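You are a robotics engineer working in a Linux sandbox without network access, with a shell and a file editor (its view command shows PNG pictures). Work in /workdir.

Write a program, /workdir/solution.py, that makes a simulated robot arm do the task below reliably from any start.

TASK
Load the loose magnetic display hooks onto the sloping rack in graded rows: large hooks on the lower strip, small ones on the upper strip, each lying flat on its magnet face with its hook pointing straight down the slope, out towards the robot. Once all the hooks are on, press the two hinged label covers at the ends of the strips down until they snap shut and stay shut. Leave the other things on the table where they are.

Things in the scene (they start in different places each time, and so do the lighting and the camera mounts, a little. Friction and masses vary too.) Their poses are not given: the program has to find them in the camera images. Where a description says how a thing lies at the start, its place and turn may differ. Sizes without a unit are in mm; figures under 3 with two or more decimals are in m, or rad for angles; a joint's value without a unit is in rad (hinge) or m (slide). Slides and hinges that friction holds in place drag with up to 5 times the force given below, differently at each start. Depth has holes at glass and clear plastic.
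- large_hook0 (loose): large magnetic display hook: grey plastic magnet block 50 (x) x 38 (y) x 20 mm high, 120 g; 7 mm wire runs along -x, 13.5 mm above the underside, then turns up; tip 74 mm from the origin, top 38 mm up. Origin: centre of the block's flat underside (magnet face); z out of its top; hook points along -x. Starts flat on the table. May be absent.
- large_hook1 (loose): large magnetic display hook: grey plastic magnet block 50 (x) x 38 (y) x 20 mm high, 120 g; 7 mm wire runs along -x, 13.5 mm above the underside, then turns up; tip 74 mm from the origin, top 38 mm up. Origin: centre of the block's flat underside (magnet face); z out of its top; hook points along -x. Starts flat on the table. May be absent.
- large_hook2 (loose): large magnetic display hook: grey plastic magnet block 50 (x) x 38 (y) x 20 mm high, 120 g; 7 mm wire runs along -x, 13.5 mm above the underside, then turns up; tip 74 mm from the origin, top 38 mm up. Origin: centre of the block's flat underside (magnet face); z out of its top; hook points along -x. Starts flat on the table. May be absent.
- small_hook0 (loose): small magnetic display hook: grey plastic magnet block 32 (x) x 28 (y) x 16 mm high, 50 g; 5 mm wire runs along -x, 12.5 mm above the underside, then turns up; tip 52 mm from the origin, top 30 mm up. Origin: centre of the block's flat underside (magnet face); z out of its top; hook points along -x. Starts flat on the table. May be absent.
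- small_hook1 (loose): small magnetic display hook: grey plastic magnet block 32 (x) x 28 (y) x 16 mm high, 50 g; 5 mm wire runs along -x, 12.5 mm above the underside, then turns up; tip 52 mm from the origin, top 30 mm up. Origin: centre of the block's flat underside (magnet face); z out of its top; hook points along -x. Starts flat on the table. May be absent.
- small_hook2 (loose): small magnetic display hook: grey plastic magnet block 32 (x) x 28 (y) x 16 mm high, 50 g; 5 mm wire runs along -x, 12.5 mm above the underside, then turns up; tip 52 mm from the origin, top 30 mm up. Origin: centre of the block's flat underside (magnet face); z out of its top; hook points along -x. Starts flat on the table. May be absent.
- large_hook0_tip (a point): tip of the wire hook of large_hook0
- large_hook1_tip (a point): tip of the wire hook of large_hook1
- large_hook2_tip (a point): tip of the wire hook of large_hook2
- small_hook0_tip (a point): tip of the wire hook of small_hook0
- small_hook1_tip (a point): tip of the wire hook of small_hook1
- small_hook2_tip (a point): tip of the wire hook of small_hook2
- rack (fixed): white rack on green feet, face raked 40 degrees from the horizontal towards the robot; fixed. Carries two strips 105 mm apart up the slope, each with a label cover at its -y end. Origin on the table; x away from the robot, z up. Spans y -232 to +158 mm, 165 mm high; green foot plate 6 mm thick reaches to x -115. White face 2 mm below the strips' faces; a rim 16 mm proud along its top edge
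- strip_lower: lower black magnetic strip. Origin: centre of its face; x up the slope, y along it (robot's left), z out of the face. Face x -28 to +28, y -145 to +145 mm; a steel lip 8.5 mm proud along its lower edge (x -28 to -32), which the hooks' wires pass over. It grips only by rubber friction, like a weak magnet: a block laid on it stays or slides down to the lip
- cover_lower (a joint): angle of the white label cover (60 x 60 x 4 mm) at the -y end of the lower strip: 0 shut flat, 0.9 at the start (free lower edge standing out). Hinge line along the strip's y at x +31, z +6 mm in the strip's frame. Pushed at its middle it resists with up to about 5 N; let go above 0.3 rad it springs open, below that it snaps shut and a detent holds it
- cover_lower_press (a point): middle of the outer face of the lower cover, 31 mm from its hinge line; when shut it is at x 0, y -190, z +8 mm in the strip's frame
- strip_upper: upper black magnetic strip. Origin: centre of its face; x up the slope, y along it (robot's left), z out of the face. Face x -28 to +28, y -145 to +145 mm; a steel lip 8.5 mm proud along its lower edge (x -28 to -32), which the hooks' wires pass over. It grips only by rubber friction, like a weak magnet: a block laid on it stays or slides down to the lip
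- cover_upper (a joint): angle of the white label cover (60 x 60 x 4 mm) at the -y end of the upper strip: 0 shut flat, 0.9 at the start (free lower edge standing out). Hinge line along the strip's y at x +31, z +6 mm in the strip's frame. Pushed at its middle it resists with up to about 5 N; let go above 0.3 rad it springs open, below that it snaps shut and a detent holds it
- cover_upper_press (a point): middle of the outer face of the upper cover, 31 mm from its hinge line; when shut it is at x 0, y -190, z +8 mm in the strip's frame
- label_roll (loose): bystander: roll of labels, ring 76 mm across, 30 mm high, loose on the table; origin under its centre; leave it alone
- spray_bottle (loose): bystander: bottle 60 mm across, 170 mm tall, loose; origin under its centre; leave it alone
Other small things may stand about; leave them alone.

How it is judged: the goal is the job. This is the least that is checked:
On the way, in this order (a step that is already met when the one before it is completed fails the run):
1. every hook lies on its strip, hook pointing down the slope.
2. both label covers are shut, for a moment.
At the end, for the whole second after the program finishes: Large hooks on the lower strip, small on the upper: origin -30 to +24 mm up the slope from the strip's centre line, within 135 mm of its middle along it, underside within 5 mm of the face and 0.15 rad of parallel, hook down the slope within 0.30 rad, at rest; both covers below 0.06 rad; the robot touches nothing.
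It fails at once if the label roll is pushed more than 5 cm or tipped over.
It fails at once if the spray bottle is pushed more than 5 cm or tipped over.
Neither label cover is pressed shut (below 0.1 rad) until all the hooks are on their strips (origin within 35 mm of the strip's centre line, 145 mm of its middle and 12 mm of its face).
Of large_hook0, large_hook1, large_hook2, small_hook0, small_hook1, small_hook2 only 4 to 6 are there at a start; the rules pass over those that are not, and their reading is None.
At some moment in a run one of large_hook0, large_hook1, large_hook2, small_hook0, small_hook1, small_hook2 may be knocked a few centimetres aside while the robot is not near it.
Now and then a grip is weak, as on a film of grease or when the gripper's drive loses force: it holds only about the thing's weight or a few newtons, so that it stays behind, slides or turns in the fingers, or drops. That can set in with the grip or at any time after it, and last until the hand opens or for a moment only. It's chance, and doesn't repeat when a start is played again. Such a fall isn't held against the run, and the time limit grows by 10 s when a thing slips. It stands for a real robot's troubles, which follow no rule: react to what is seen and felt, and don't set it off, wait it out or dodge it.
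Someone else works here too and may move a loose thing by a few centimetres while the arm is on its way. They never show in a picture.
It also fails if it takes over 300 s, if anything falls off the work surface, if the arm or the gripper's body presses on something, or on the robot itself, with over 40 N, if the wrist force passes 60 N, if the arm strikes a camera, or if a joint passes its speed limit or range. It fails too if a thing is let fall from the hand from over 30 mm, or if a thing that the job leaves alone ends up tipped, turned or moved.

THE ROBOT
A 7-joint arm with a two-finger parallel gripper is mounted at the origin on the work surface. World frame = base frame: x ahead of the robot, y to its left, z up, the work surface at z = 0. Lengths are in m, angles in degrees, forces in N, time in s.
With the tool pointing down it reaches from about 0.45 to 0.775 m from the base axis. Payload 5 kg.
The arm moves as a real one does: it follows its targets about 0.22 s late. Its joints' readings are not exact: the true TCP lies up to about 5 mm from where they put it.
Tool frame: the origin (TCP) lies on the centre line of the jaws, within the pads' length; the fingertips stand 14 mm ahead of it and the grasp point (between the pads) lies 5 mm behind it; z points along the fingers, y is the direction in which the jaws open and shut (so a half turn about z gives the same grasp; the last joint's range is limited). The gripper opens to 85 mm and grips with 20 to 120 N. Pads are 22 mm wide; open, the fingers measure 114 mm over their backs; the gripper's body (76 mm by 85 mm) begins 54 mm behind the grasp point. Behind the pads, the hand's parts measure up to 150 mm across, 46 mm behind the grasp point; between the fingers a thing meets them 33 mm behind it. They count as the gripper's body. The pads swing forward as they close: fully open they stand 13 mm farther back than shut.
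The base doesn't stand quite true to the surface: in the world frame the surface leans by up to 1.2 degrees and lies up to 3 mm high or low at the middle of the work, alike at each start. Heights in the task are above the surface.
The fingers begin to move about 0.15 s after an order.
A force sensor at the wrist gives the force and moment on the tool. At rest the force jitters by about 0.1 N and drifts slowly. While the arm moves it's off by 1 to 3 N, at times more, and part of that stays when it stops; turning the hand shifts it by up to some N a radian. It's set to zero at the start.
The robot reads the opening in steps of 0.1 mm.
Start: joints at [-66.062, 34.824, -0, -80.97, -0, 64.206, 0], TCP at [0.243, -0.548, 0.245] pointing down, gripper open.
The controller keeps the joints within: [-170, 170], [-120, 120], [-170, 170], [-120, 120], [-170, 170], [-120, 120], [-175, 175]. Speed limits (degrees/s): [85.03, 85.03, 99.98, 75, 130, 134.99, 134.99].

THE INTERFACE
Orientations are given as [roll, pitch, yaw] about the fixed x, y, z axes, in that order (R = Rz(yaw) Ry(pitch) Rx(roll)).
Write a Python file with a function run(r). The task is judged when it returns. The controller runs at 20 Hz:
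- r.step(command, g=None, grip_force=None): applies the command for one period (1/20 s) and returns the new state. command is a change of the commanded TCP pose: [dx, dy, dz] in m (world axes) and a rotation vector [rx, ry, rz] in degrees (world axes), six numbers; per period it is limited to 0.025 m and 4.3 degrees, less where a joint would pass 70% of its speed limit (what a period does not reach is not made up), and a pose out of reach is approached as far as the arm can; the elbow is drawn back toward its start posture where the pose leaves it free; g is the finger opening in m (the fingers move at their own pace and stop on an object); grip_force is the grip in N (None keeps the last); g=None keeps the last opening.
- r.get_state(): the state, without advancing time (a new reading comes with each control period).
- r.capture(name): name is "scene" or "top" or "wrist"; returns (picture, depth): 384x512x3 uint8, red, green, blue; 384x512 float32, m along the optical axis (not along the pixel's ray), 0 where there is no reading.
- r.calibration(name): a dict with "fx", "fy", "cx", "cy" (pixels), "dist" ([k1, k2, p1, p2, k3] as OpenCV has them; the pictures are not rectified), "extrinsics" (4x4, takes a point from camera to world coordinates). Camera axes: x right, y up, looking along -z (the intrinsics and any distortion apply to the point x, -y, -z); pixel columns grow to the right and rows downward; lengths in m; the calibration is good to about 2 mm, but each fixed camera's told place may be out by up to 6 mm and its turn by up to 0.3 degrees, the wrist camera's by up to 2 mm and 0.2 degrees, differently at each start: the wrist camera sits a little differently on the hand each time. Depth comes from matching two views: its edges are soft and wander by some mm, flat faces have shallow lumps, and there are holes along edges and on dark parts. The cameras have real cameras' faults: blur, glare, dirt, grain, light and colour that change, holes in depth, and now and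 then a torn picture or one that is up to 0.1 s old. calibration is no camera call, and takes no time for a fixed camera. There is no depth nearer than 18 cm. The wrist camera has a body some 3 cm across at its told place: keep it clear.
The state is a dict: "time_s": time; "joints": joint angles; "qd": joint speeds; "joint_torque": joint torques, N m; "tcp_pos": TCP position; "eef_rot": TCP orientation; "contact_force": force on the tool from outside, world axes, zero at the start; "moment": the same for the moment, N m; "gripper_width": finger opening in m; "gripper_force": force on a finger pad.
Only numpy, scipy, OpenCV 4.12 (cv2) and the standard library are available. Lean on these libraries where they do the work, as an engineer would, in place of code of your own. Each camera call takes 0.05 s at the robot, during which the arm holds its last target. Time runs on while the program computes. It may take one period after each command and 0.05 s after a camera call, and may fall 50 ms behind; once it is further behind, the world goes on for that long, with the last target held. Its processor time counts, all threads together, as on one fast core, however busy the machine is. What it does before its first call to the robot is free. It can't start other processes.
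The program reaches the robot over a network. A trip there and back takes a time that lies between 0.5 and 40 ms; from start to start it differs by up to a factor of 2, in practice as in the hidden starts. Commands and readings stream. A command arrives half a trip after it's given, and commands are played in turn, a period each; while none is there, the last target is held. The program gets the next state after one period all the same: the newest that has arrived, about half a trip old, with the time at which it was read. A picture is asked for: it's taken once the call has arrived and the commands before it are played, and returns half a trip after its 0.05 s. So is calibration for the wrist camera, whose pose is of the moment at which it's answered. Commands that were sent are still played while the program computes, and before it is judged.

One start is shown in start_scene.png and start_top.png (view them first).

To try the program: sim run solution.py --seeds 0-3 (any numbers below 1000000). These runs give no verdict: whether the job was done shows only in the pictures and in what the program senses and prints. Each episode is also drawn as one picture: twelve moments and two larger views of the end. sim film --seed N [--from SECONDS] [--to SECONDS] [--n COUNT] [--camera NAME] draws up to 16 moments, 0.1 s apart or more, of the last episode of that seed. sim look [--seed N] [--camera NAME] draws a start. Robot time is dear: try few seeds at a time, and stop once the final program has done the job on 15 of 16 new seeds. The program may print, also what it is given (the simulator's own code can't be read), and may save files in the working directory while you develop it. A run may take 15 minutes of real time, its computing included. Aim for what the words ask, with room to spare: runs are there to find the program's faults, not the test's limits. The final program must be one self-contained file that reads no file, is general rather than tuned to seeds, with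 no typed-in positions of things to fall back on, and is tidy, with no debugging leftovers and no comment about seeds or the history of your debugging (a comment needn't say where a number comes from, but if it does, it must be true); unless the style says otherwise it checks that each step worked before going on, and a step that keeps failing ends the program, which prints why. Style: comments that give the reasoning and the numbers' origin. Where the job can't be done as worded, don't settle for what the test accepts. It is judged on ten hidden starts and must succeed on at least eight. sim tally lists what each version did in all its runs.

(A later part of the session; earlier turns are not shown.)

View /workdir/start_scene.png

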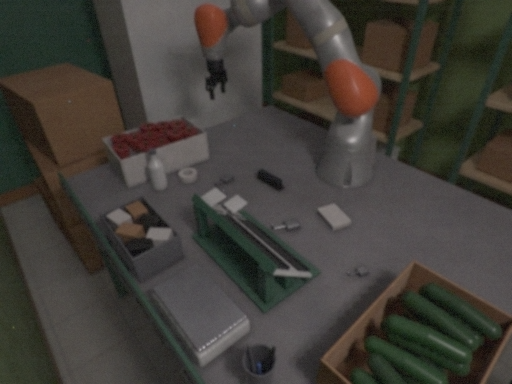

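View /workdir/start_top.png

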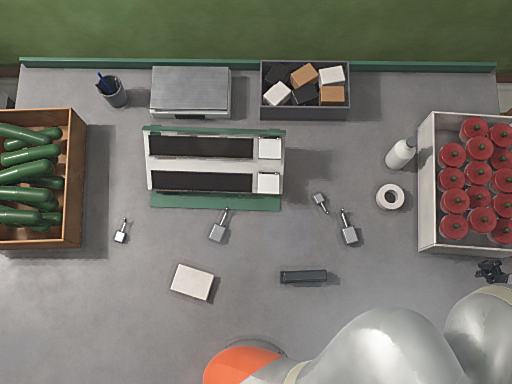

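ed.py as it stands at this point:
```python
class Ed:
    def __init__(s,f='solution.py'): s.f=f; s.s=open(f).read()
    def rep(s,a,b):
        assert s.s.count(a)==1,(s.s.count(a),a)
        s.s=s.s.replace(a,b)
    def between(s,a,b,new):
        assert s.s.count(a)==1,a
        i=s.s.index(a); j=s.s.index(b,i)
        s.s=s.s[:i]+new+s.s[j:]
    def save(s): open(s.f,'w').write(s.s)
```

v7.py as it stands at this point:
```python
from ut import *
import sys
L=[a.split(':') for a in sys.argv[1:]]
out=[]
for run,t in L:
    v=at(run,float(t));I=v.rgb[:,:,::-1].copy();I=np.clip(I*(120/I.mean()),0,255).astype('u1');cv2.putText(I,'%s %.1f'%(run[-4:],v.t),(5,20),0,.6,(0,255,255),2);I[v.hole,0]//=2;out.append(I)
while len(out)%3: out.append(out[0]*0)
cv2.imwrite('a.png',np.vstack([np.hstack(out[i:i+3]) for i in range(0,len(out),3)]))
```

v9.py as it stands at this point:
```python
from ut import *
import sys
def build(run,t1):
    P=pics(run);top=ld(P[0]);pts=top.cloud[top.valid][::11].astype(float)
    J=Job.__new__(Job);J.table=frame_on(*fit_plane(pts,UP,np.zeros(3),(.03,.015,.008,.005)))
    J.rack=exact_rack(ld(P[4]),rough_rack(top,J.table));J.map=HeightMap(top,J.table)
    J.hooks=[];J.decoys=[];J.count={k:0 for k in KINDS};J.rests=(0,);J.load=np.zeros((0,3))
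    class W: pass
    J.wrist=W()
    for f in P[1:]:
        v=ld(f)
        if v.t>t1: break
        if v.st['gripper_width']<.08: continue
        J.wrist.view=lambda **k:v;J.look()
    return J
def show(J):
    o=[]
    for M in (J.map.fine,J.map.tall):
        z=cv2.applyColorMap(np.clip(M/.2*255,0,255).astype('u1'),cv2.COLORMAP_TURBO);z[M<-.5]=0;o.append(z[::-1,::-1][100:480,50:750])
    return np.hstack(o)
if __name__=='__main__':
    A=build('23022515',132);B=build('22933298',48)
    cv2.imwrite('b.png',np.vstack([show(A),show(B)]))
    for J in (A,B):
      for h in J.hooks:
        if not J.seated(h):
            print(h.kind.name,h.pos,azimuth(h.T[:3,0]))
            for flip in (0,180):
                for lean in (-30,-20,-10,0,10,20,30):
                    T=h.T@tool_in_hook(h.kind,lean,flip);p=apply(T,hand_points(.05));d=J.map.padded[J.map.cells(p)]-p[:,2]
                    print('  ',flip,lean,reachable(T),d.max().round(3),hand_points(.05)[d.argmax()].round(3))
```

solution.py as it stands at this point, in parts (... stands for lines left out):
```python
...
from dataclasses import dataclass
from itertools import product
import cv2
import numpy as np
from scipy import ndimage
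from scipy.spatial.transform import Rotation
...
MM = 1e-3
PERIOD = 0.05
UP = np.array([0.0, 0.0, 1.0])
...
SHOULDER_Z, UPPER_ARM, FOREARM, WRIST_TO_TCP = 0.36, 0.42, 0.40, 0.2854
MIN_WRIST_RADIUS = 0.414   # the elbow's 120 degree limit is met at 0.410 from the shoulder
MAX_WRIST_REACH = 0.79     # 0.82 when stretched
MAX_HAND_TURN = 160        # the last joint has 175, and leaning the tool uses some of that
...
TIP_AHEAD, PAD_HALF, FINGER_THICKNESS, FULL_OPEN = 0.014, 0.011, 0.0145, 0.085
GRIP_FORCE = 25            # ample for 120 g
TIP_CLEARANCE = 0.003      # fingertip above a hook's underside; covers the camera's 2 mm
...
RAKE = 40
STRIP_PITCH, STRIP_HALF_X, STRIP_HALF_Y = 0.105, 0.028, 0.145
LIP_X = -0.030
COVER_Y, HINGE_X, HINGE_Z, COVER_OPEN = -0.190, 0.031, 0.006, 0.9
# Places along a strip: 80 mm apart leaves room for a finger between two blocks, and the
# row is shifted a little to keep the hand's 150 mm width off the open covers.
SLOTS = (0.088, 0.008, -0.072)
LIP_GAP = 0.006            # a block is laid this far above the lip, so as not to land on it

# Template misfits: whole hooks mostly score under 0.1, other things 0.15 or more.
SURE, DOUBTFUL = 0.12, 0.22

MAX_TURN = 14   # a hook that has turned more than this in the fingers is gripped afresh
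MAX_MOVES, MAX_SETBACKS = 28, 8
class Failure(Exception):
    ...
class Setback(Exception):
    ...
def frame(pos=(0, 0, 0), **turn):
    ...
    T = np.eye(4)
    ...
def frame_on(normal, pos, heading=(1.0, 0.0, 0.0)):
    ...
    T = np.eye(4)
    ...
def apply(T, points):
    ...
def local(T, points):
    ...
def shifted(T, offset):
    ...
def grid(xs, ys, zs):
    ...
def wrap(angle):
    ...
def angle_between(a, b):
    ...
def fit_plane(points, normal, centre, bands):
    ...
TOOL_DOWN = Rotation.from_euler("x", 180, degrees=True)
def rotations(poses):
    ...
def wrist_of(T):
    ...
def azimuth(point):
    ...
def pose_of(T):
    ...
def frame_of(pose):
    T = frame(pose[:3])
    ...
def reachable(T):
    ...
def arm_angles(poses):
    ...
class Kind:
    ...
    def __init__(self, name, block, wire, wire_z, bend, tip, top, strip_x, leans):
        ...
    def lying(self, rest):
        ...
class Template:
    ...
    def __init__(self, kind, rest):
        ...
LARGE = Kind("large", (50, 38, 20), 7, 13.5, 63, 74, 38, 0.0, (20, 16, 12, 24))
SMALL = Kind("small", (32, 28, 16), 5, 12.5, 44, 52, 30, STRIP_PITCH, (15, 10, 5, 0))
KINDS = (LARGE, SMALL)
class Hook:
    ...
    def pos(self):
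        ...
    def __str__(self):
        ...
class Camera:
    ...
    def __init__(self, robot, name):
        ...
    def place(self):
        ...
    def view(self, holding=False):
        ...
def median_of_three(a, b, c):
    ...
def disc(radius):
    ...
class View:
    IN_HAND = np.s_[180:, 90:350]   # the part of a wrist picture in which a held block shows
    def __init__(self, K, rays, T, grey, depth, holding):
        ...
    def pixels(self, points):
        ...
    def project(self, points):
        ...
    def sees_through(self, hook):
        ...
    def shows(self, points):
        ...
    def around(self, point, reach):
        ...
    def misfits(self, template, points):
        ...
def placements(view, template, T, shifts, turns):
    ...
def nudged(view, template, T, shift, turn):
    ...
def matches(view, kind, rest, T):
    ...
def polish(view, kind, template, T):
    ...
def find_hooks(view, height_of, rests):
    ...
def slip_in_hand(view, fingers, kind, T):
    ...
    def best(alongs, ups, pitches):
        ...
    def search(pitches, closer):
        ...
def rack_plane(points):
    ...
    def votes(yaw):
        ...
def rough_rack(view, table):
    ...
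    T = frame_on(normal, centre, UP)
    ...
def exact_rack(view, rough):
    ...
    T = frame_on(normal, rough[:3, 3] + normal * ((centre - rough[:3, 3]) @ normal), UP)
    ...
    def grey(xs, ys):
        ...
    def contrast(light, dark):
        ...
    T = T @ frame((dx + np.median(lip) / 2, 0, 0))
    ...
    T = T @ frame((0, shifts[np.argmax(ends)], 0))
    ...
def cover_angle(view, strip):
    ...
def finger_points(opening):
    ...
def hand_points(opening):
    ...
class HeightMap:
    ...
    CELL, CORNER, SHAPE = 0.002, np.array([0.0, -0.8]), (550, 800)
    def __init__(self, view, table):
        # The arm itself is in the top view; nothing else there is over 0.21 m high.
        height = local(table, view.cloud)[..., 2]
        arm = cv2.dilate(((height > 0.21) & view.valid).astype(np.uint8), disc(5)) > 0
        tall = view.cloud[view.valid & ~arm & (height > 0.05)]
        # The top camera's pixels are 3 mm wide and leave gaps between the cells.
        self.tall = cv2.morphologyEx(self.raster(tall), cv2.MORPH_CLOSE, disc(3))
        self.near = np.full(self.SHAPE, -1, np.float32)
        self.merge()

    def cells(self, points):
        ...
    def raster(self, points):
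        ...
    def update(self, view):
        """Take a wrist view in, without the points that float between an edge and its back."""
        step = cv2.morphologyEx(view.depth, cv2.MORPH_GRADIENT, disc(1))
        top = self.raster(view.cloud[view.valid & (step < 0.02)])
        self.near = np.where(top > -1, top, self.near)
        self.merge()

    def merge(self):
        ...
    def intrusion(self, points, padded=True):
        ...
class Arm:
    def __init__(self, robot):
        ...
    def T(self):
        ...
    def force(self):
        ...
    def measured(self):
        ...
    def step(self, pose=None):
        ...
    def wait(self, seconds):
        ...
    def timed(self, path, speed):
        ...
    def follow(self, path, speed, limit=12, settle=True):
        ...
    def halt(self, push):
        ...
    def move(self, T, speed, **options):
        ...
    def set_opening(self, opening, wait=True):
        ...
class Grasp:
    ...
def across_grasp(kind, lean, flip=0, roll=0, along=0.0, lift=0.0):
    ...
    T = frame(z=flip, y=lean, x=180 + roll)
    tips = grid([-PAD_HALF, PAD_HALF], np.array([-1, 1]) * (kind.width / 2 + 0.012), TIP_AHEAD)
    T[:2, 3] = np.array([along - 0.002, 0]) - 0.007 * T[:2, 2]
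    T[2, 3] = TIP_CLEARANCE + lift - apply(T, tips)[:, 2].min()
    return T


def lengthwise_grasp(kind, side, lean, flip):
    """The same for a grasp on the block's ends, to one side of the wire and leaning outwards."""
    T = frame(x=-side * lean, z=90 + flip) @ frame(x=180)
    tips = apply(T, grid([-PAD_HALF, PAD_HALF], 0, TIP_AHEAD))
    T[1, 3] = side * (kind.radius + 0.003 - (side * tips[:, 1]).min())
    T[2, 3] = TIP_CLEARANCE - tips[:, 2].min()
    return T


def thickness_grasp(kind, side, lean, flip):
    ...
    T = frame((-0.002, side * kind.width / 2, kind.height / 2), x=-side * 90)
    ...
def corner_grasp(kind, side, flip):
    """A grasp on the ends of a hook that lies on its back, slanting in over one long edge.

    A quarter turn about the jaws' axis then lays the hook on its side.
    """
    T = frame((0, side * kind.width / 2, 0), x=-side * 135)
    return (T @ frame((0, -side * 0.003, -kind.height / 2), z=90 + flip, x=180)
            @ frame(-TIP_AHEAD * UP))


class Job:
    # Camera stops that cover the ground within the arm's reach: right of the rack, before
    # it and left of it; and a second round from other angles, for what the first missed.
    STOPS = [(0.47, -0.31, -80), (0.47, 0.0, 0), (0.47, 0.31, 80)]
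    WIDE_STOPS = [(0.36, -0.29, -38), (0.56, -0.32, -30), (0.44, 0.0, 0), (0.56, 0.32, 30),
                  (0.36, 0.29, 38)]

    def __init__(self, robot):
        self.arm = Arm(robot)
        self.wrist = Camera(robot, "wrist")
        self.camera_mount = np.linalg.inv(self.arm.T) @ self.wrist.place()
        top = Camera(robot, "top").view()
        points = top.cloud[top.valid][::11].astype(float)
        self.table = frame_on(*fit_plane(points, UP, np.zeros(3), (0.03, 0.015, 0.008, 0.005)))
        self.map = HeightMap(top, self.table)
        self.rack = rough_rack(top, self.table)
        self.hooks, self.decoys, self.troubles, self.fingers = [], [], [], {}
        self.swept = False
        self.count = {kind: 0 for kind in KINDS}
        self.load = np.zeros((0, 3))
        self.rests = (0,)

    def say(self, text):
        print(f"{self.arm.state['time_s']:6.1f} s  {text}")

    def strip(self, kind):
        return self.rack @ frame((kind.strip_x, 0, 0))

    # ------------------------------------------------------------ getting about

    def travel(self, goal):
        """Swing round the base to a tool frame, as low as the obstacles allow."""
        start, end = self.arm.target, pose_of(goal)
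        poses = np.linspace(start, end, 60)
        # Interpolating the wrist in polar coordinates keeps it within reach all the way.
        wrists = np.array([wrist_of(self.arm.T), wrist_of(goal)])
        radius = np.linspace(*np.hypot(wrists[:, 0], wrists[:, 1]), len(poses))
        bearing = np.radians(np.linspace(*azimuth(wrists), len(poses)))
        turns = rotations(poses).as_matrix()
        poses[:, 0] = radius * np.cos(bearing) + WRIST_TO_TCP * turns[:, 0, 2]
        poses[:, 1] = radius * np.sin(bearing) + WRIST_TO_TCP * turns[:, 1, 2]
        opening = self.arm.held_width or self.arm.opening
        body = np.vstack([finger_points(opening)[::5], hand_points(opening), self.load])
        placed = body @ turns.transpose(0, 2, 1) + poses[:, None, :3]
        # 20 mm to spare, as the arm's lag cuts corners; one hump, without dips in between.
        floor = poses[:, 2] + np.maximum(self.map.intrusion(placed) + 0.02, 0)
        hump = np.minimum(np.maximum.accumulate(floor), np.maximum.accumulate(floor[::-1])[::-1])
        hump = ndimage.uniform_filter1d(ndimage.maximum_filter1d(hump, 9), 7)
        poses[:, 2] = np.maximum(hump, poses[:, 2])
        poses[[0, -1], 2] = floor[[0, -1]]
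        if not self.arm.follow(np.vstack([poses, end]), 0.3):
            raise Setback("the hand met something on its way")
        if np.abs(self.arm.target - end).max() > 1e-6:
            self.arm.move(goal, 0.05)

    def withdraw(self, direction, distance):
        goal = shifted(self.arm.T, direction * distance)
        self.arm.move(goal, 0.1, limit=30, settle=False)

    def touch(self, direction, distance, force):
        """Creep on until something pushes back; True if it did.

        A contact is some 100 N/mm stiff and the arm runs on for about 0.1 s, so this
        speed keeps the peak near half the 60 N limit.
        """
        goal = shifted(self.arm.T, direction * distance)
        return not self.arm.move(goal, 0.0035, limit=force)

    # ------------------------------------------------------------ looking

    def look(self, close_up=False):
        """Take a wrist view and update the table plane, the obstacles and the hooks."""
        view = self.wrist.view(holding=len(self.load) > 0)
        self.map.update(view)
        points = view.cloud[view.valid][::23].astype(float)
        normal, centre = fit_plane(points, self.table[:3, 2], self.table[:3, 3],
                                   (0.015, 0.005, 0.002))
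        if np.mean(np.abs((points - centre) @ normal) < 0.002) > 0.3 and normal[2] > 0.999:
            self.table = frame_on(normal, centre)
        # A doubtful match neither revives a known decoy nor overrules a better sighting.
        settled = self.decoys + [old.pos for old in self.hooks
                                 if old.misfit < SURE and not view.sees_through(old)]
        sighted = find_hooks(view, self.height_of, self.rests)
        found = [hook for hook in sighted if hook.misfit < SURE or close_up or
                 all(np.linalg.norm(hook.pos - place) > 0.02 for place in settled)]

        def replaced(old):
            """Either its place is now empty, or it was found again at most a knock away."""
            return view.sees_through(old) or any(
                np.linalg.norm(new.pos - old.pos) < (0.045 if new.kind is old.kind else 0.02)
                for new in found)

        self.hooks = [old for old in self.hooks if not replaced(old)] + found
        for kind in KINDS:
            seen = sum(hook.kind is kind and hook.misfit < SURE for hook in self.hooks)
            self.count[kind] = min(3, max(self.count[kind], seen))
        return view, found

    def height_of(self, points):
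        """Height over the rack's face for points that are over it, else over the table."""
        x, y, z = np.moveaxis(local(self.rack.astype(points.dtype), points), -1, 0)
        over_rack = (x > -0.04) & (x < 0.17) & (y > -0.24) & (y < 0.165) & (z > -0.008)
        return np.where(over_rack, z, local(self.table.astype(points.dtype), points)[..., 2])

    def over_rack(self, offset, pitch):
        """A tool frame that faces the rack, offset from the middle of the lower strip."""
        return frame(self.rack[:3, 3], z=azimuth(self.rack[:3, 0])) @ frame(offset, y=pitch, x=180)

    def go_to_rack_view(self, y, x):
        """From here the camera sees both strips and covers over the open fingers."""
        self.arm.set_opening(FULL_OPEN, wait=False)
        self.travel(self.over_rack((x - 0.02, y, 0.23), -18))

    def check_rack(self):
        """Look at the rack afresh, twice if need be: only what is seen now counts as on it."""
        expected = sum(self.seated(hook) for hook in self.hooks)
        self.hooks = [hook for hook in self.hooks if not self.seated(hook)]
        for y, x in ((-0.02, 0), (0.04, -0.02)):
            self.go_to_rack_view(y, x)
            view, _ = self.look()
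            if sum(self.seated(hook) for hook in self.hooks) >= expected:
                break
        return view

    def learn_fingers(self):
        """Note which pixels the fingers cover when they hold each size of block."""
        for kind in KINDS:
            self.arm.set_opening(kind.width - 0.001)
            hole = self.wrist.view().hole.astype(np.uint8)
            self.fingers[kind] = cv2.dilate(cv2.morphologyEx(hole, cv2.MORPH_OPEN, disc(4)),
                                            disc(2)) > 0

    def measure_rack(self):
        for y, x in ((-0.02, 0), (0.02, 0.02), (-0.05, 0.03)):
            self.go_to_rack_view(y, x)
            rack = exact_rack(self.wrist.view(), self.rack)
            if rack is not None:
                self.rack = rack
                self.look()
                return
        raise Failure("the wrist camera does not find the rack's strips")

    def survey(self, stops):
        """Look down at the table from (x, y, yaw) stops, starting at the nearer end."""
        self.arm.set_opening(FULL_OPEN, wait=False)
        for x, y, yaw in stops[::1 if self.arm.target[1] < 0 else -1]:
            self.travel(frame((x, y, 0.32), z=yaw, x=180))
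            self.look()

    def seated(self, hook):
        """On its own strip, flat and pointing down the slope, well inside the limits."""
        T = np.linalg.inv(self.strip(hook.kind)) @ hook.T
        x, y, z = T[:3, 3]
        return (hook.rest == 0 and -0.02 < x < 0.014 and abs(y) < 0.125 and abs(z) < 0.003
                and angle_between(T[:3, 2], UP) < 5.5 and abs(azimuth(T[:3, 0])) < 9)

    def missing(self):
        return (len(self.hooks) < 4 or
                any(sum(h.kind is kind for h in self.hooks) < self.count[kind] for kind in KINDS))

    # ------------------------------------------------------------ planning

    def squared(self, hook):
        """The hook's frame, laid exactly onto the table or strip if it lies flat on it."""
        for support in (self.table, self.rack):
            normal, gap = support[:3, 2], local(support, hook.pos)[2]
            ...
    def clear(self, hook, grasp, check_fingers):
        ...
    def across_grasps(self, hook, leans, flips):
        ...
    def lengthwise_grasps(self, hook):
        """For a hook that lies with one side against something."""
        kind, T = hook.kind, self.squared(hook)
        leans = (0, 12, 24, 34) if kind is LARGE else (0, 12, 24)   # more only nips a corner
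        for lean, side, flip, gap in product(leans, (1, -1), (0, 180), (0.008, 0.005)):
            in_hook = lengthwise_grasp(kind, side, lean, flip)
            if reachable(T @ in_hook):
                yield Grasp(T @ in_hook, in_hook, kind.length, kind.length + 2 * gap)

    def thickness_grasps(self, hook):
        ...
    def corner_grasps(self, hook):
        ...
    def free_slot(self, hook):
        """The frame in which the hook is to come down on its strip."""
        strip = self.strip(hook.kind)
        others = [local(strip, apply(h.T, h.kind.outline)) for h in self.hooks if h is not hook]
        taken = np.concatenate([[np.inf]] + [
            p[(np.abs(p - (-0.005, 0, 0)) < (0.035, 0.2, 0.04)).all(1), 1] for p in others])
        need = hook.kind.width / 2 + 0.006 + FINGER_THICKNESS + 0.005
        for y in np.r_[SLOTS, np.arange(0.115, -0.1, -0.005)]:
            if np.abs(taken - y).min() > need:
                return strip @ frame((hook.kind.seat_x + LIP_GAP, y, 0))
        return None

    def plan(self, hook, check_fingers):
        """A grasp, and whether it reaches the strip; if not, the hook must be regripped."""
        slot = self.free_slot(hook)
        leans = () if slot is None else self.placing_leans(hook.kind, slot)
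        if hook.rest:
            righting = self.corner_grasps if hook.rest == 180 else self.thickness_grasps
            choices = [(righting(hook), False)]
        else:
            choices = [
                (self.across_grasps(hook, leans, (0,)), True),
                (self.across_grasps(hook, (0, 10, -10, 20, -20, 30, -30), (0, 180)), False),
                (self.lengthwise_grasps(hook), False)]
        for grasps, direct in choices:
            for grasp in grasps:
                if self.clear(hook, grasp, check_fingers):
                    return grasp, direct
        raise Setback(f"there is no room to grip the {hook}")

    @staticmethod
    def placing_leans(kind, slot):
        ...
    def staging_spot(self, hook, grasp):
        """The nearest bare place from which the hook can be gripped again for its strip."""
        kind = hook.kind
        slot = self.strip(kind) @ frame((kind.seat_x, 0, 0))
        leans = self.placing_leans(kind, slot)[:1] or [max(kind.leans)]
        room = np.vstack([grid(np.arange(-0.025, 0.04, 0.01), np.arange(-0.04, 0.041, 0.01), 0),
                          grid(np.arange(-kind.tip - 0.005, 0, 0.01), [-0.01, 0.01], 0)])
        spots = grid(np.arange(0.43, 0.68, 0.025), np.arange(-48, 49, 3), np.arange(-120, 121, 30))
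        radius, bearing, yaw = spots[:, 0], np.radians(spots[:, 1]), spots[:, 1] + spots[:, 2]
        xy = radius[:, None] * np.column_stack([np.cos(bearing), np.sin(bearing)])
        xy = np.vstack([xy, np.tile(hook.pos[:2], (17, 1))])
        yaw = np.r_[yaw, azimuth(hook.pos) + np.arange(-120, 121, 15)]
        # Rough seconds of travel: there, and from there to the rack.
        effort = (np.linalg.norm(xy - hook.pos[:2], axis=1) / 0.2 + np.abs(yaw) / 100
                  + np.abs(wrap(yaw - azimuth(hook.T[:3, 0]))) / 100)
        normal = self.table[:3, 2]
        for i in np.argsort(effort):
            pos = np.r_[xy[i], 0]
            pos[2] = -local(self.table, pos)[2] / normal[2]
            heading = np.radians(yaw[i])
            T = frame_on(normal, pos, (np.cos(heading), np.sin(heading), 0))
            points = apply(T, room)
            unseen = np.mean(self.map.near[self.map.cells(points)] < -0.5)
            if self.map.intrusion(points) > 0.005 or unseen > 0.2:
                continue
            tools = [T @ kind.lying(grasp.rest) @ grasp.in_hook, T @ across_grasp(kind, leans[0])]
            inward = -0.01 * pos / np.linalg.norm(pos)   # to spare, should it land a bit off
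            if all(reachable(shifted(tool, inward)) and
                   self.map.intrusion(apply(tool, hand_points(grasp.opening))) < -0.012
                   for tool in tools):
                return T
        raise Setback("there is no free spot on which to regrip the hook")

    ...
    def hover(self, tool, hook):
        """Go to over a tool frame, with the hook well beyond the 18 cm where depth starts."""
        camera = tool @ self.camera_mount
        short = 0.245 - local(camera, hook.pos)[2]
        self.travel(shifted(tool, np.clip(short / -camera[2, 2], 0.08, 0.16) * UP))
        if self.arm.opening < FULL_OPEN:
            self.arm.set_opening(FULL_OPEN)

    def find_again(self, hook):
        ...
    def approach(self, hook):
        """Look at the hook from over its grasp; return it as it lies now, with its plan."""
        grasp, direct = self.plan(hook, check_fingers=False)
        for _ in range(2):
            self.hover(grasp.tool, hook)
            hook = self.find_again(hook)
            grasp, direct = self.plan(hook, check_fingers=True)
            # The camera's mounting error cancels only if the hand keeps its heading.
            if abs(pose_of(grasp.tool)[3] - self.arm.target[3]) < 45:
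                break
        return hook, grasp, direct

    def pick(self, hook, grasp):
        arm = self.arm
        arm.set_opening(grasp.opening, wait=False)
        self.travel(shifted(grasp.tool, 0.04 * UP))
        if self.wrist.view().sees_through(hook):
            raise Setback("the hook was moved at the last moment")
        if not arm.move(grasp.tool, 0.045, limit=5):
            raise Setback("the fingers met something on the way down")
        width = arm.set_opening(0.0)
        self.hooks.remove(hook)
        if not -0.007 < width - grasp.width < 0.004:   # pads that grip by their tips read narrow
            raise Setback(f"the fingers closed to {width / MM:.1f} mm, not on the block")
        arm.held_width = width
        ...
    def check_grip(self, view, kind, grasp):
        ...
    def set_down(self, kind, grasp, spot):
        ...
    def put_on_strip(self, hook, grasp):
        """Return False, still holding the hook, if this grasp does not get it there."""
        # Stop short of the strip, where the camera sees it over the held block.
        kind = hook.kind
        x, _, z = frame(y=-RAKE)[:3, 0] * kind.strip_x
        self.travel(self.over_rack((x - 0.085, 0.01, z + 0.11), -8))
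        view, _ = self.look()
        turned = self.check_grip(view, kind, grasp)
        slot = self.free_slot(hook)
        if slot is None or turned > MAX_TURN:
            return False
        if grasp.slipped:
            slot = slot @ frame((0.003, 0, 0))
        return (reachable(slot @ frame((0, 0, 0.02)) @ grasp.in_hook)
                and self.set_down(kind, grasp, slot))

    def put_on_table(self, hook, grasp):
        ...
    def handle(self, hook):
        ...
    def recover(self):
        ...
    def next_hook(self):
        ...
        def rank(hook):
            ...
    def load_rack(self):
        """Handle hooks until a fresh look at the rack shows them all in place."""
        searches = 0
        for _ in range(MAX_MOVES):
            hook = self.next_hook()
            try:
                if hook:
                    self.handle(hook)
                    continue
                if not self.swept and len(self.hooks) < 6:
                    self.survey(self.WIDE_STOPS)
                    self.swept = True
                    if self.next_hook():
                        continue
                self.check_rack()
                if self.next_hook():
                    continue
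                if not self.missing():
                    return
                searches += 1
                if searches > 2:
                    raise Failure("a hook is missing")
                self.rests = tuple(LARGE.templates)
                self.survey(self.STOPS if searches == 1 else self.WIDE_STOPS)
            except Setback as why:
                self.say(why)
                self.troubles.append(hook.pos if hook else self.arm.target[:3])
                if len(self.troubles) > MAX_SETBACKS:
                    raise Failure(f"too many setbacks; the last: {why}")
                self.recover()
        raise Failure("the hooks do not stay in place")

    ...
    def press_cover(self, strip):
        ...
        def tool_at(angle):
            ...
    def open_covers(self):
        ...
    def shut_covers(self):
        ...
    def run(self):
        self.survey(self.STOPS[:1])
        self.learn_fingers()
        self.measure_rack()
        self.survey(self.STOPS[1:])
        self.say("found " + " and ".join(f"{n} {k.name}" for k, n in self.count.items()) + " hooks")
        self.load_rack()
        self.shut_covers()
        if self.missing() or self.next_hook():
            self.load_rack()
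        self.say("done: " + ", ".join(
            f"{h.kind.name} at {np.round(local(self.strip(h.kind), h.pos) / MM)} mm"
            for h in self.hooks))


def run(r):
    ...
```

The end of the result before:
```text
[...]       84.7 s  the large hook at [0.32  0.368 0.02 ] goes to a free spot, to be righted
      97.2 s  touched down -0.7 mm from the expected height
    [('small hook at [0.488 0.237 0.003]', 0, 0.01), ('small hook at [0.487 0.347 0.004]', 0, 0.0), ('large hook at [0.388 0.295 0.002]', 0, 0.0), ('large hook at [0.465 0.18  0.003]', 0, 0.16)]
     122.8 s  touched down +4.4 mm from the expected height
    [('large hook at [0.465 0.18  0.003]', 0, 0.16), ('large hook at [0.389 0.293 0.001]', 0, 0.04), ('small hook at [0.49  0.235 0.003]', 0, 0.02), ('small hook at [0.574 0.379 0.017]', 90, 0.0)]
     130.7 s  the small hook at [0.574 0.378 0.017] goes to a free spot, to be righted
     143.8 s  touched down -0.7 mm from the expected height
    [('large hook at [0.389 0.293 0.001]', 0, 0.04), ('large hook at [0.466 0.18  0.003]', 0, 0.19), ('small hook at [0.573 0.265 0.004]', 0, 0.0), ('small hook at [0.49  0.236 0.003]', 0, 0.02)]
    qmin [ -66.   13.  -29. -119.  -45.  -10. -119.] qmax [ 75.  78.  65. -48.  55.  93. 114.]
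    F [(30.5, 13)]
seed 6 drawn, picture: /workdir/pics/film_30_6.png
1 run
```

```bash
cd /workdir; python3 - <<'E'
from ed import Ed
e=Ed();rep=e.rep
rep('''        # Rough seconds of travel: there, and from there to the rack.
''','''        # Rough seconds of travel: there, and from there to the rack.
''')
rep("+ np.abs(wrap(yaw - azimuth(hook.T[:3, 0]))) / 100)","+ np.abs(wrap(yaw - azimuth(hook.T[:3, 0]))) / 100 + np.abs(xy[:, 1]) / 0.25)")
e.save()
E
rm -r d/run_*; cat solution.py tail.py > t.py; cat > f.sh <<'E'
grep -v "in hand +0 +[012] mm +0 deg" | grep -v "touched down [+-][01]\." | grep -v drawn
E
sim run t.py --seeds 10,11,13,14 | sh f.sh
```

```text
seed 10: ran (136.77 s, 4.45 s of it while the program computed)
  peaks (forces smoothed over 0.04 s; joint_speed as a share of its limit): {'wrist_N': 24.64, 'joint_speed': 0.47}; upsets: ['small_hook0 knocked at 17.9 s']
  printed:
    d/run_24570762
      13.5 s  found 2 large and 3 small hooks
      16.8 s  the large hook at [ 0.442 -0.315  0.004] goes to its strip
      30.0 s  touched down +2.7 mm from the expected height
      34.6 s  the large hook at [0.482 0.352 0.001] goes to its strip
      52.6 s  the small hook at [ 0.466 -0.055  0.003] goes to its strip
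      70.2 s  the small hook at [0.445 0.239 0.001] goes to its strip
      88.1 s  the small hook at [ 0.422 -0.155  0.003] goes to its strip
     134.9 s  covers (upper, lower): -0.01 rad, -0.00 rad
     134.9 s  done: large at [-3.  9.  1.] mm, large at [-2. 89.  1.] mm, small at [-11. -69.   0.] mm, small at [-12.  89.   0.] mm, small at [-11.  10.   0.] mm
    qmin [ -66.   11.  -19. -118.  -21.   10.  -41.] qmax [ 34.  54.  25. -65.  44.  77. 106.]
    F [(29.8, 18), (48.1, 25), (65.7, 15), (83.3, 21), (101.8, 26), (126.5, 12)]
seed 11: ran (136.92 s, 5.19 s of it while the program computed)
  peaks (forces smoothed over 0.04 s; joint_speed as a share of its limit): {'wrist_N': 25.46, 'joint_speed': 0.52}; upsets: ['small_hook0 knocked at 25.6 s']
  printed:
    d/run_24570702
      12.6 s  found 2 large and 2 small hooks
      16.7 s  the large hook at [0.473 0.31  0.001] goes to its strip
      34.0 s  the large hook at [0.491 0.185 0.002] goes to its strip
      53.6 s  the small hook at [ 0.513 -0.37   0.006] goes to a free spot
      69.6 s  the small hook at [ 0.431 -0.349  0.005] goes to its strip
      87.5 s  the small hook at [0.552 0.394 0.001] goes to its strip
     135.0 s  covers (upper, lower): -0.00 rad, -0.00 rad
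     135.0 s  done: large at [-3.  6.  1.] mm, large at [-3. 85.  1.] mm, small at [-12.  86.   0.] mm, small at [-12.   7.   1.] mm
    qmin [ -66.   11.  -18. -119.  -22.    7.  -91.] qmax [ 34.  61.  23. -65.  35.  77.  99.]
    F [(29.4, 20), (65.1, 13), (82.8, 17), (101.1, 25), (131.8, 13)]
seed 13: ran (193.16 s, 14.02 s of it while the program computed)
  peaks (forces smoothed over 0.04 s; joint_speed as a share of its limit): {'wrist_N': 27.14, 'joint_speed': 0.65}; upsets: ['large_hook0 knocked at 53.3 s', 'large_hook0 was moved 32 mm at 62.2 s']
  printed:
    d/run_24570726
      13.3 s  found 3 large and 2 small hooks
      16.4 s  the large hook at [ 0.439 -0.122  0.005] goes to its strip
      23.6 s  in hand -1 +0 mm +0 deg
      25.6 s  in hand -2 +0 mm +0 deg
      33.8 s  the large hook at [0.417 0.11  0.003] goes to a free spot
      40.3 s  in hand -1 +0 mm +0 deg
      47.5 s  the large hook at [ 0.425 -0.069  0.004] goes to its strip
      56.0 s  in hand -2 +0 mm +0 deg
      70.2 s  the large hook at [0.476 0.448 0.003] goes to a free spot
      75.7 s  the hook slipped out of the fingers
      82.8 s  the large hook at [0.469 0.447 0.002] goes to a free spot
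      99.6 s  the large hook at [0.453 0.36  0.002] goes to its strip
     108.8 s  in hand -2 +0 mm +0 deg
     118.0 s  the small hook at [0.433 0.017 0.004] goes to its strip
     132.5 s  touched down +2.5 mm from the expected height
     138.2 s  the small hook at [ 0.444 -0.223  0.006] goes to its strip
     190.4 s  covers (upper, lower): -0.00 rad, -0.00 rad
     190.4 s  done: large at [-1.  6.  0.] mm, large at [-3. 85.  0.] mm, large at [ -1. -71.   1.] mm, small at [-14.  87.   0.] mm, small at [-12.   6.   0.] mm
    qmin [ -66.   11.  -30. -119.  -48.   -4. -122.] qmax [ 56.  58.  26. -65.  50.  77. 129.]
    F [(29.0, 21), (43.8, 25), (87.2, 12), (112.3, 26), (121.9, 12), (152.4, 19), (187.7, 12)]
seed 14: ran (191.31 s, 14.68 s of it while the program computed)
  peaks (forces smoothed over 0.04 s; joint_speed as a share of its limit): {'wrist_N': 23.15, 'joint_speed': 0.51}; upsets: ['small_hook1 knocked at 52.5 s']
  printed:
    d/run_24570882
      13.4 s  found 3 large and 3 small hooks
      16.4 s  the large hook at [ 0.442 -0.012  0.004] goes to its strip
      21.2 s  the hook slipped out of the fingers
      29.6 s  the large hook at [ 0.371 -0.238  0.005] goes to its strip
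      48.1 s  the large hook at [0.543 0.428 0.002] goes to a free spot
      54.0 s  the hook slipped out of the fingers
      60.4 s  the small hook at [0.397 0.401 0.001] goes to its strip
      78.8 s  the small hook at [0.466 0.203 0.003] goes to its strip
      99.1 s  the small hook at [ 0.498 -0.285  0.006] goes to its strip
     120.4 s  the large hook at [ 0.447 -0.007  0.004] goes to its strip
     130.2 s  in hand -1 +0 mm +0 deg
     138.4 s  the large hook at [0.549 0.427 0.002] goes to a free spot
     154.5 s  the large hook at [0.525 0.306 0.002] goes to its strip
     188.0 s  covers (upper, lower): -0.00 rad, 0.00 rad
     188.0 s  done: large at [ -2. -70.   1.] mm, large at [-2. 86.  0.] mm, large at [-1.  8.  0.] mm, small at [-12.   8.   1.] mm, small at [-11. -71.   0.] mm, small at [-12.  87.   0.] mm
    qmin [ -66.   11.  -25. -119.  -48.   11.  -85.] qmax [ 47.  65.  31. -63.  38.  80. 149.]
    F [(43.5, 19), (73.8, 17), (93.0, 19), (115.7, 18), (133.5, 19), (168.1, 22), (184.9, 13)]
4 run
```

```bash
cd /workdir; python3 - <<'E'
from ed import Ed
e=Ed();rep=e.rep
rep("            self.count[kind] = min(3, max(self.count[kind], seen))","            self.suspected[kind] = min(3, max(self.suspected[kind], seen))")
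rep("        self.count = {kind: 0 for kind in KINDS}\n","""        # How many hooks of each size there are: for certain, from the first survey, and at
        # most, since one that is knocked far may be counted again in its new place.
        self.certain, self.suspected = dict.fromkeys(KINDS, 0), dict.fromkeys(KINDS, 0)
""")
e.between("    def missing(self):","    # ------------------------------------------------------------ planning",'''    def missing(self, counts):
        return (len(self.hooks) < 4 or
                any(sum(h.kind is kind for h in self.hooks) < n for kind, n in counts.items()))

''')
rep('''                if not self.missing():
                    return
                searches += 1
                if searches > 2:
                    raise Failure("a hook is missing")
''','''                if searches == 2:
                    if self.missing(self.certain):
                        raise Failure("a hook is missing")
                    self.suspected = dict(self.certain)
                if not self.missing(self.suspected):
                    return
                searches += 1
''')
rep("if self.missing() or self.next_hook():","if self.missing(self.suspected) or self.next_hook():")
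rep('''        self.say("found " + " and ".join(f"{n} {k.name}" for k, n in self.count.items()) + " hooks")
''','''        self.certain = dict(self.suspected)
        self.say(f"found {self.certain[LARGE]} large and {self.certain[SMALL]} small hooks")
''')
rep("need = hook.kind.width / 2 + 0.006 + FINGER_THICKNESS + 0.005","need = hook.kind.width / 2 + 0.007 + FINGER_THICKNESS + 0.002   # an opened finger")
rep("np.arange(0.115, -0.1, -0.005)","np.arange(0.116, -0.101, -0.002)")
rep("abs(y) < 0.125","abs(y) < 0.128")
e.save()
E
sed -i 's/J.count={k:0 for k in KINDS}/J.suspected={k:0 for k in KINDS}/' v9.py
cat > exp.py <<'E'

_sd=Job.set_down
_n={}
def _sd2(self,kind,grasp,spot):
    if spot[2,2]<.9:
        k=_n[kind.name]=_n.get(kind.name,0)+1
        mode=int(abs(self.rack[1,3])*1e3>30) if False else MODE
        if k==1:
            if mode==0: spot=spot@(frame((-.016,0,.009)) if kind is LARGE else frame((.012,0,0),z=35))
            else: spot=spot@(frame((.012,0,0),z=-30) if kind is LARGE else frame((-.05,-.12,.004),z=-20))
            self.say('PERTURBED')
    return _sd(self,kind,grasp,spot)
Job.set_down=_sd2
E
(cat solution.py exp.py tail.py; echo MODE=0) > t.py; (cat solution.py exp.py tail.py; echo MODE=1) > t2.py;  sim run t.py --seeds 12 | sh f.sh; sim run t2.py --seeds 7 | sh f.sh
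```

```text
seed 12: ran (119.57 s, 14.36 s of it while the program computed)
  peaks (forces smoothed over 0.04 s; joint_speed as a share of its limit): {'wrist_N': 13.55, 'joint_speed': 0.45}; upsets: ['large_hook1 knocked at 16.7 s']
  printed:
    d/run_24889841
      13.4 s  found 3 large and 1 small hooks
      16.5 s  the large hook at [0.436 0.071 0.004] goes to its strip
      24.1 s  PERTURBED
      32.8 s  the large hook at [0.562 0.166 0.061] is no longer there
      38.5 s  there is no room to grip the large hook at [0.485 0.189 0.008]
      46.0 s  there is no room to grip the large hook at [0.44  0.166 0.004]
      55.9 s  the small hook at [ 0.332 -0.378  0.007] goes to its strip
      65.2 s  PERTURBED
      78.0 s  there is no room to grip the large hook at [0.485 0.188 0.007]
      85.3 s  there is no room to grip the large hook at [0.44  0.165 0.004]
      94.2 s  there is no room to grip the large hook at [0.44  0.166 0.004]
     102.6 s  there is no room to grip the large hook at [0.485 0.189 0.007]
     109.7 s  there is no room to grip the large hook at [0.449 0.161 0.004]
     117.1 s  there is no room to grip the large hook at [0.44  0.166 0.004]
    stopped: too many setbacks; the last: there is no room to grip the large hook at [0.44  0.166 0.004]
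    qmin [ -66.   12.  -27. -116.  -44.   15.  -83.] qmax [ 37.  45.  25. -81.  44.  71.  81.]
    F [(71.3, 13)]
1 run
seed 7: ran (168.54 s, 5.89 s of it while the program computed)
  peaks (forces smoothed over 0.04 s; joint_speed as a share of its limit): {'wrist_N': 34.29, 'joint_speed': 0.55}; upsets: ['large_hook2 knocked at 47.9 s']
  printed:
    d/run_25068795
      13.5 s  found 2 large and 2 small hooks
      16.8 s  the large hook at [ 0.503 -0.267  0.006] goes to its strip
      24.9 s  PERTURBED
      33.7 s  the large hook at [0.574 0.188 0.062] goes to its strip
      50.5 s  the large hook at [ 0.341 -0.286  0.005] goes to its strip
      66.5 s  the small hook at [0.414 0.139 0.003] goes to a free spot
      79.3 s  touched down -3.3 mm from the expected height
      85.0 s  the small hook at [0.428 0.067 0.003] goes to its strip
      91.5 s  PERTURBED
      99.0 s  touched down -5.5 mm from the expected height
     101.6 s  the small hook at [0.595 0.07  0.088] goes to its strip
     119.0 s  the small hook at [0.339 0.306 0.002] goes to its strip
     166.5 s  covers (upper, lower): -0.01 rad, -0.01 rad
     166.5 s  done: large at [-2. 62.  1.] mm, large at [ -1. -70.   0.] mm, small at [-12.  87.   0.] mm, small at [-12.   9.   0.] mm
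    qmin [ -66.   11.  -29. -118.  -45.    5. -136.] qmax [ 42.  56.  30. -65.  28.  77.  56.]
    F [(30.8, 25), (45.4, 19), (63.2, 22), (79.0, 34), (98.7, 28), (113.2, 19), (132.7, 19), (157.6, 12), (163.8, 13)]
1 run
```

```bash
cd /workdir; python3 v7.py 24889841:36 24889841:38.5 24889841:46; cat > v14.py <<'E'
from v9 import *
J=build('24889841',47)
for h in J.hooks:
    if np.hypot(*(h.pos[:2]-(.46,.18)))>.1: continue
    print(h,azimuth(h.T[:3,0]),angle_between(h.T[:3,2],UP))
    for name,G in (('ac',J.across_grasps(h,(0,10,-10,20,-20),(0,180))),('len',J.lengthwise_grasps(h))):
        o=[]
        for g in G:
            tips=apply(g.tool,finger_points(g.opening))
            if name=='len': tips=tips[np.abs(local(h.T,tips)[:,1])>h.kind.radius+.006]
            o.append((round(J.map.intrusion(apply(g.tool,hand_points(g.opening)))*1e3),round(J.map.intrusion(tips,padded=False)*1e3)))
        print(name,sorted(o,key=lambda x:x[1])[:14])
M=J.map.fine[180:290,430:550][::-1,::-1];z=cv2.applyColorMap(np.clip(M/.05*255,0,255).astype('u1'),cv2.COLORMAP_TURBO);cv2.imwrite('b.png',cv2.resize(z,None,fx=5,fy=5,interpolation=0))
E
python3 v14.py
```

View /workdir/a.png

View /workdir/b.png

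```text
large hook at [0.476 0.193 0.007] -43.1074245776892 7.612392447529265
ac [(-34, 3), (-34, 3), (-32, 4), (-32, 4), (-31, 5), (-30, 5), (-31, 5), (-30, 5), (-30, 6), (-27, 6), (-30, 6), (-27, 6), (-30, 7), (-30, 7)]
len [(-1, 1), (-4, 2), (-4, 2), (-7, 3), (-20, 4), (-20, 4), (-25, 6), (-1, 6), (-21, 9), (-21, 9), (-19, 14), (-19, 14), (-27, 15), (-27, 15)]
large hook at [0.44  0.166 0.004] 142.17428020545404 0.4273297966333043
ac [(-26, 10), (-26, 10), (-25, 11), (-22, 11), (-25, 11), (-22, 11), (-22, 13), (-21, 13), (-22, 13), (-21, 13), (-21, 14), (-21, 14), (-22, 14), (-22, 14)]
len [(-22, 8), (-22, 8), (-22, 9), (-22, 9), (-4, 23), (-4, 23), (-12, 24), (-12, 24), (-12, 24), (-12, 24), (-11, 24), (-11, 24), (-11, 24), (-11, 24)]
```

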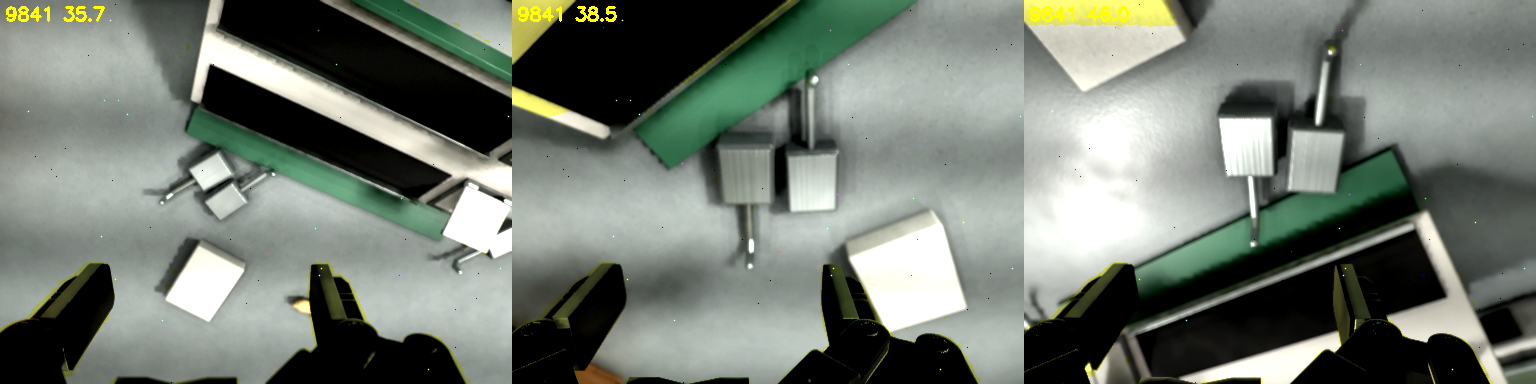

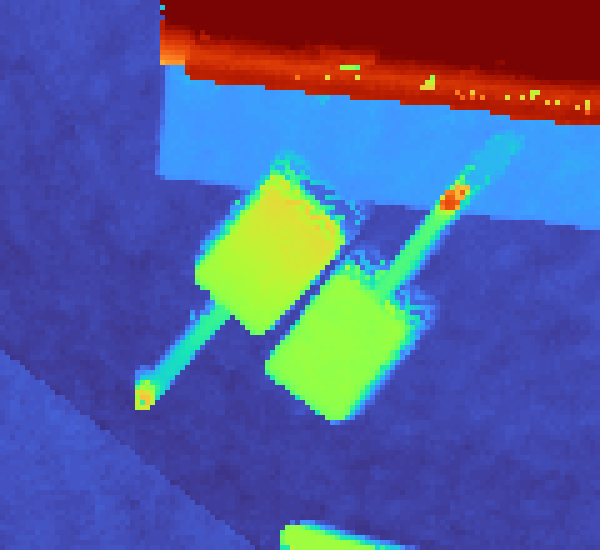

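```bash
cd /workdir; python3 - <<'E'
from ed import Ed
e=Ed();rep=e.rep
e.between('        """Take a wrist view in, without','        self.merge()\n\n    def merge','''        """Take a wrist view in. Points on an edge may float behind it, so never raise a cell."""
        step = cv2.morphologyEx(view.depth, cv2.MORPH_GRADIENT, disc(1))
        smooth = self.raster(view.cloud[view.valid & (step < 0.007)])
        edges = self.raster(view.cloud[view.valid & (step >= 0.007) & (step < 0.02)])
        lower = (edges > -1) & ((edges < self.near) | (self.near == -1))
        self.near = np.where(smooth > -1, smooth, np.where(lower, edges, self.near))
''')
rep("LIP_GAP = 0.006 ","LIP_GAP = 0.008 ")
rep("slot = slot @ frame((0.003, 0, 0))","slot = slot @ frame((0.002, 0, 0))")
rep('''def lengthwise_grasp(kind, side, lean, flip):''','''def lengthwise_grasp(kind, side, lean, flip, lift=0.0):''')
rep("T[2, 3] = TIP_CLEARANCE - tips[:, 2].min()","T[2, 3] = TIP_CLEARANCE + lift - tips[:, 2].min()")
rep('''        for lean, side, flip, gap in product(leans, (1, -1), (0, 180), (0.008, 0.005)):
            in_hook = lengthwise_grasp(kind, side, lean, flip)
''','''        for lift, lean, side, flip, gap in product((0, 0.004), leans, (1, -1), (0, 180),
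                                                   (0.008, 0.005)):
            in_hook = lengthwise_grasp(kind, side, lean, flip, lift)
''')
rep('''        raise Setback(f"there is no room to grip the {hook}")

    @static''','''        return None, False

    @static''')
rep('''"""A grasp, and whether it reaches the strip; if not, the hook must be regripped."""''','''"""A grasp or None, and whether it reaches the strip without a regrip."""''')
e.between("        grasp, direct = self.plan(hook, check_fingers=False)","    def pick(",'''        grasp, direct = self.plan(hook, check_fingers=False)
        from_above = False
        for _ in range(3):
            if grasp:
                self.hover(grasp.tool, hook)
            elif not from_above:
                # Straight over the hook nothing next to it is hidden. With the camera on
                # the inner side, the hand stays within reach.
                tool = frame(hook.pos, z=azimuth(hook.pos) + 120, x=180)
                self.hover(tool @ frame(-self.camera_mount[:3, 3] * (1, 1, 0)), hook)
                from_above = True
            else:
                break
            hook = self.find_again(hook)
            grasp, direct = self.plan(hook, check_fingers=True)
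            # The camera's mounting error cancels only if the hand keeps its heading.
            if grasp and (from_above or abs(pose_of(grasp.tool)[3] - self.arm.target[3]) < 45):
                break
        if grasp is None:
            raise Setback(f"there is no room to grip the {hook}")
        return hook, grasp, direct

''')
rep('''        self.travel(shifted(tool, np.clip(short / -camera[2, 2], 0.08, 0.16) * UP))
''','''        blocked = self.map.intrusion(apply(tool, hand_points(FULL_OPEN))) + 0.01
        self.travel(shifted(tool, max(np.clip(short / -camera[2, 2], 0.08, 0.16), blocked) * UP))
''')
e.save()
E
python3 v14.py; (cat solution.py exp.py tail.py; echo MODE=0) | sed 's/-.016,0,.009/-.018,0,.009/' > t.py;  sim run t.py --seeds 12 | sh f.sh
```

```text
large hook at [0.476 0.193 0.007] -43.1074245776892 7.612392447529265
ac [(-34, 3), (-34, 3), (-32, 4), (-32, 4), (-31, 5), (-30, 5), (-31, 5), (-30, 5), (-30, 6), (-27, 6), (-30, 6), (-27, 6), (-30, 7), (-30, 7)]
len [(-25, -4), (-25, -4), (-11, -4), (-8, -4), (-5, -3), (-21, 0), (-21, 0), (-7, 0), (-4, 0), (-1, 1), (-4, 2), (-29, 2), (-5, 2), (-8, 3)]
large hook at [0.44  0.166 0.004] 142.17428020545404 0.4273297966333043
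ac [(-26, 10), (-26, 10), (-25, 11), (-22, 11), (-25, 11), (-22, 11), (-22, 13), (-21, 13), (-22, 13), (-21, 13), (-21, 14), (-21, 14), (-22, 14), (-22, 14)]
len [(-26, -4), (-26, -4), (-22, 0), (-22, 0), (-26, 0), (-26, 0), (-22, 4), (-22, 4), (-8, 19), (-8, 19), (-16, 20), (-16, 20), (-16, 20), (-16, 20)]
seed 12: ran (149.83 s, 13.93 s of it while the program computed)
  peaks (forces smoothed over 0.04 s; joint_speed as a share of its limit): {'wrist_N': 24.73, 'joint_speed': 0.48}; upsets: ['large_hook1 knocked at 16.7 s']
  printed:
    d/run_25346174
      13.4 s  found 3 large and 1 small hooks
      16.6 s  the large hook at [0.436 0.07  0.004] goes to its strip
      23.6 s  PERTURBED
      32.4 s  the large hook at [0.562 0.166 0.061] is no longer there
      38.1 s  the large hook at [0.494 0.182 0.008] goes to its strip
      50.9 s  touched down +2.3 mm from the expected height
      56.0 s  the large hook at [0.44  0.165 0.004] goes to its strip
      75.1 s  the small hook at [ 0.332 -0.378  0.007] goes to its strip
      84.2 s  PERTURBED
     113.9 s  the large hook at [ 0.504 -0.222  0.007] goes to its strip
     147.0 s  covers (upper, lower): -0.01 rad, -0.01 rad
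     147.0 s  done: large at [-2. 90.  0.] mm, large at [ -1. -70.   0.] mm, large at [-0.  8.  0.] mm, small at [-13.  80.   1.] mm
    qmin [ -66.   11.  -26. -118.  -52.    8.  -72.] qmax [ 38.  59.  25. -65.  44.  77.  83.]
    F [(69.5, 19), (90.9, 14), (127.1, 24), (137.7, 15)]
1 run
```

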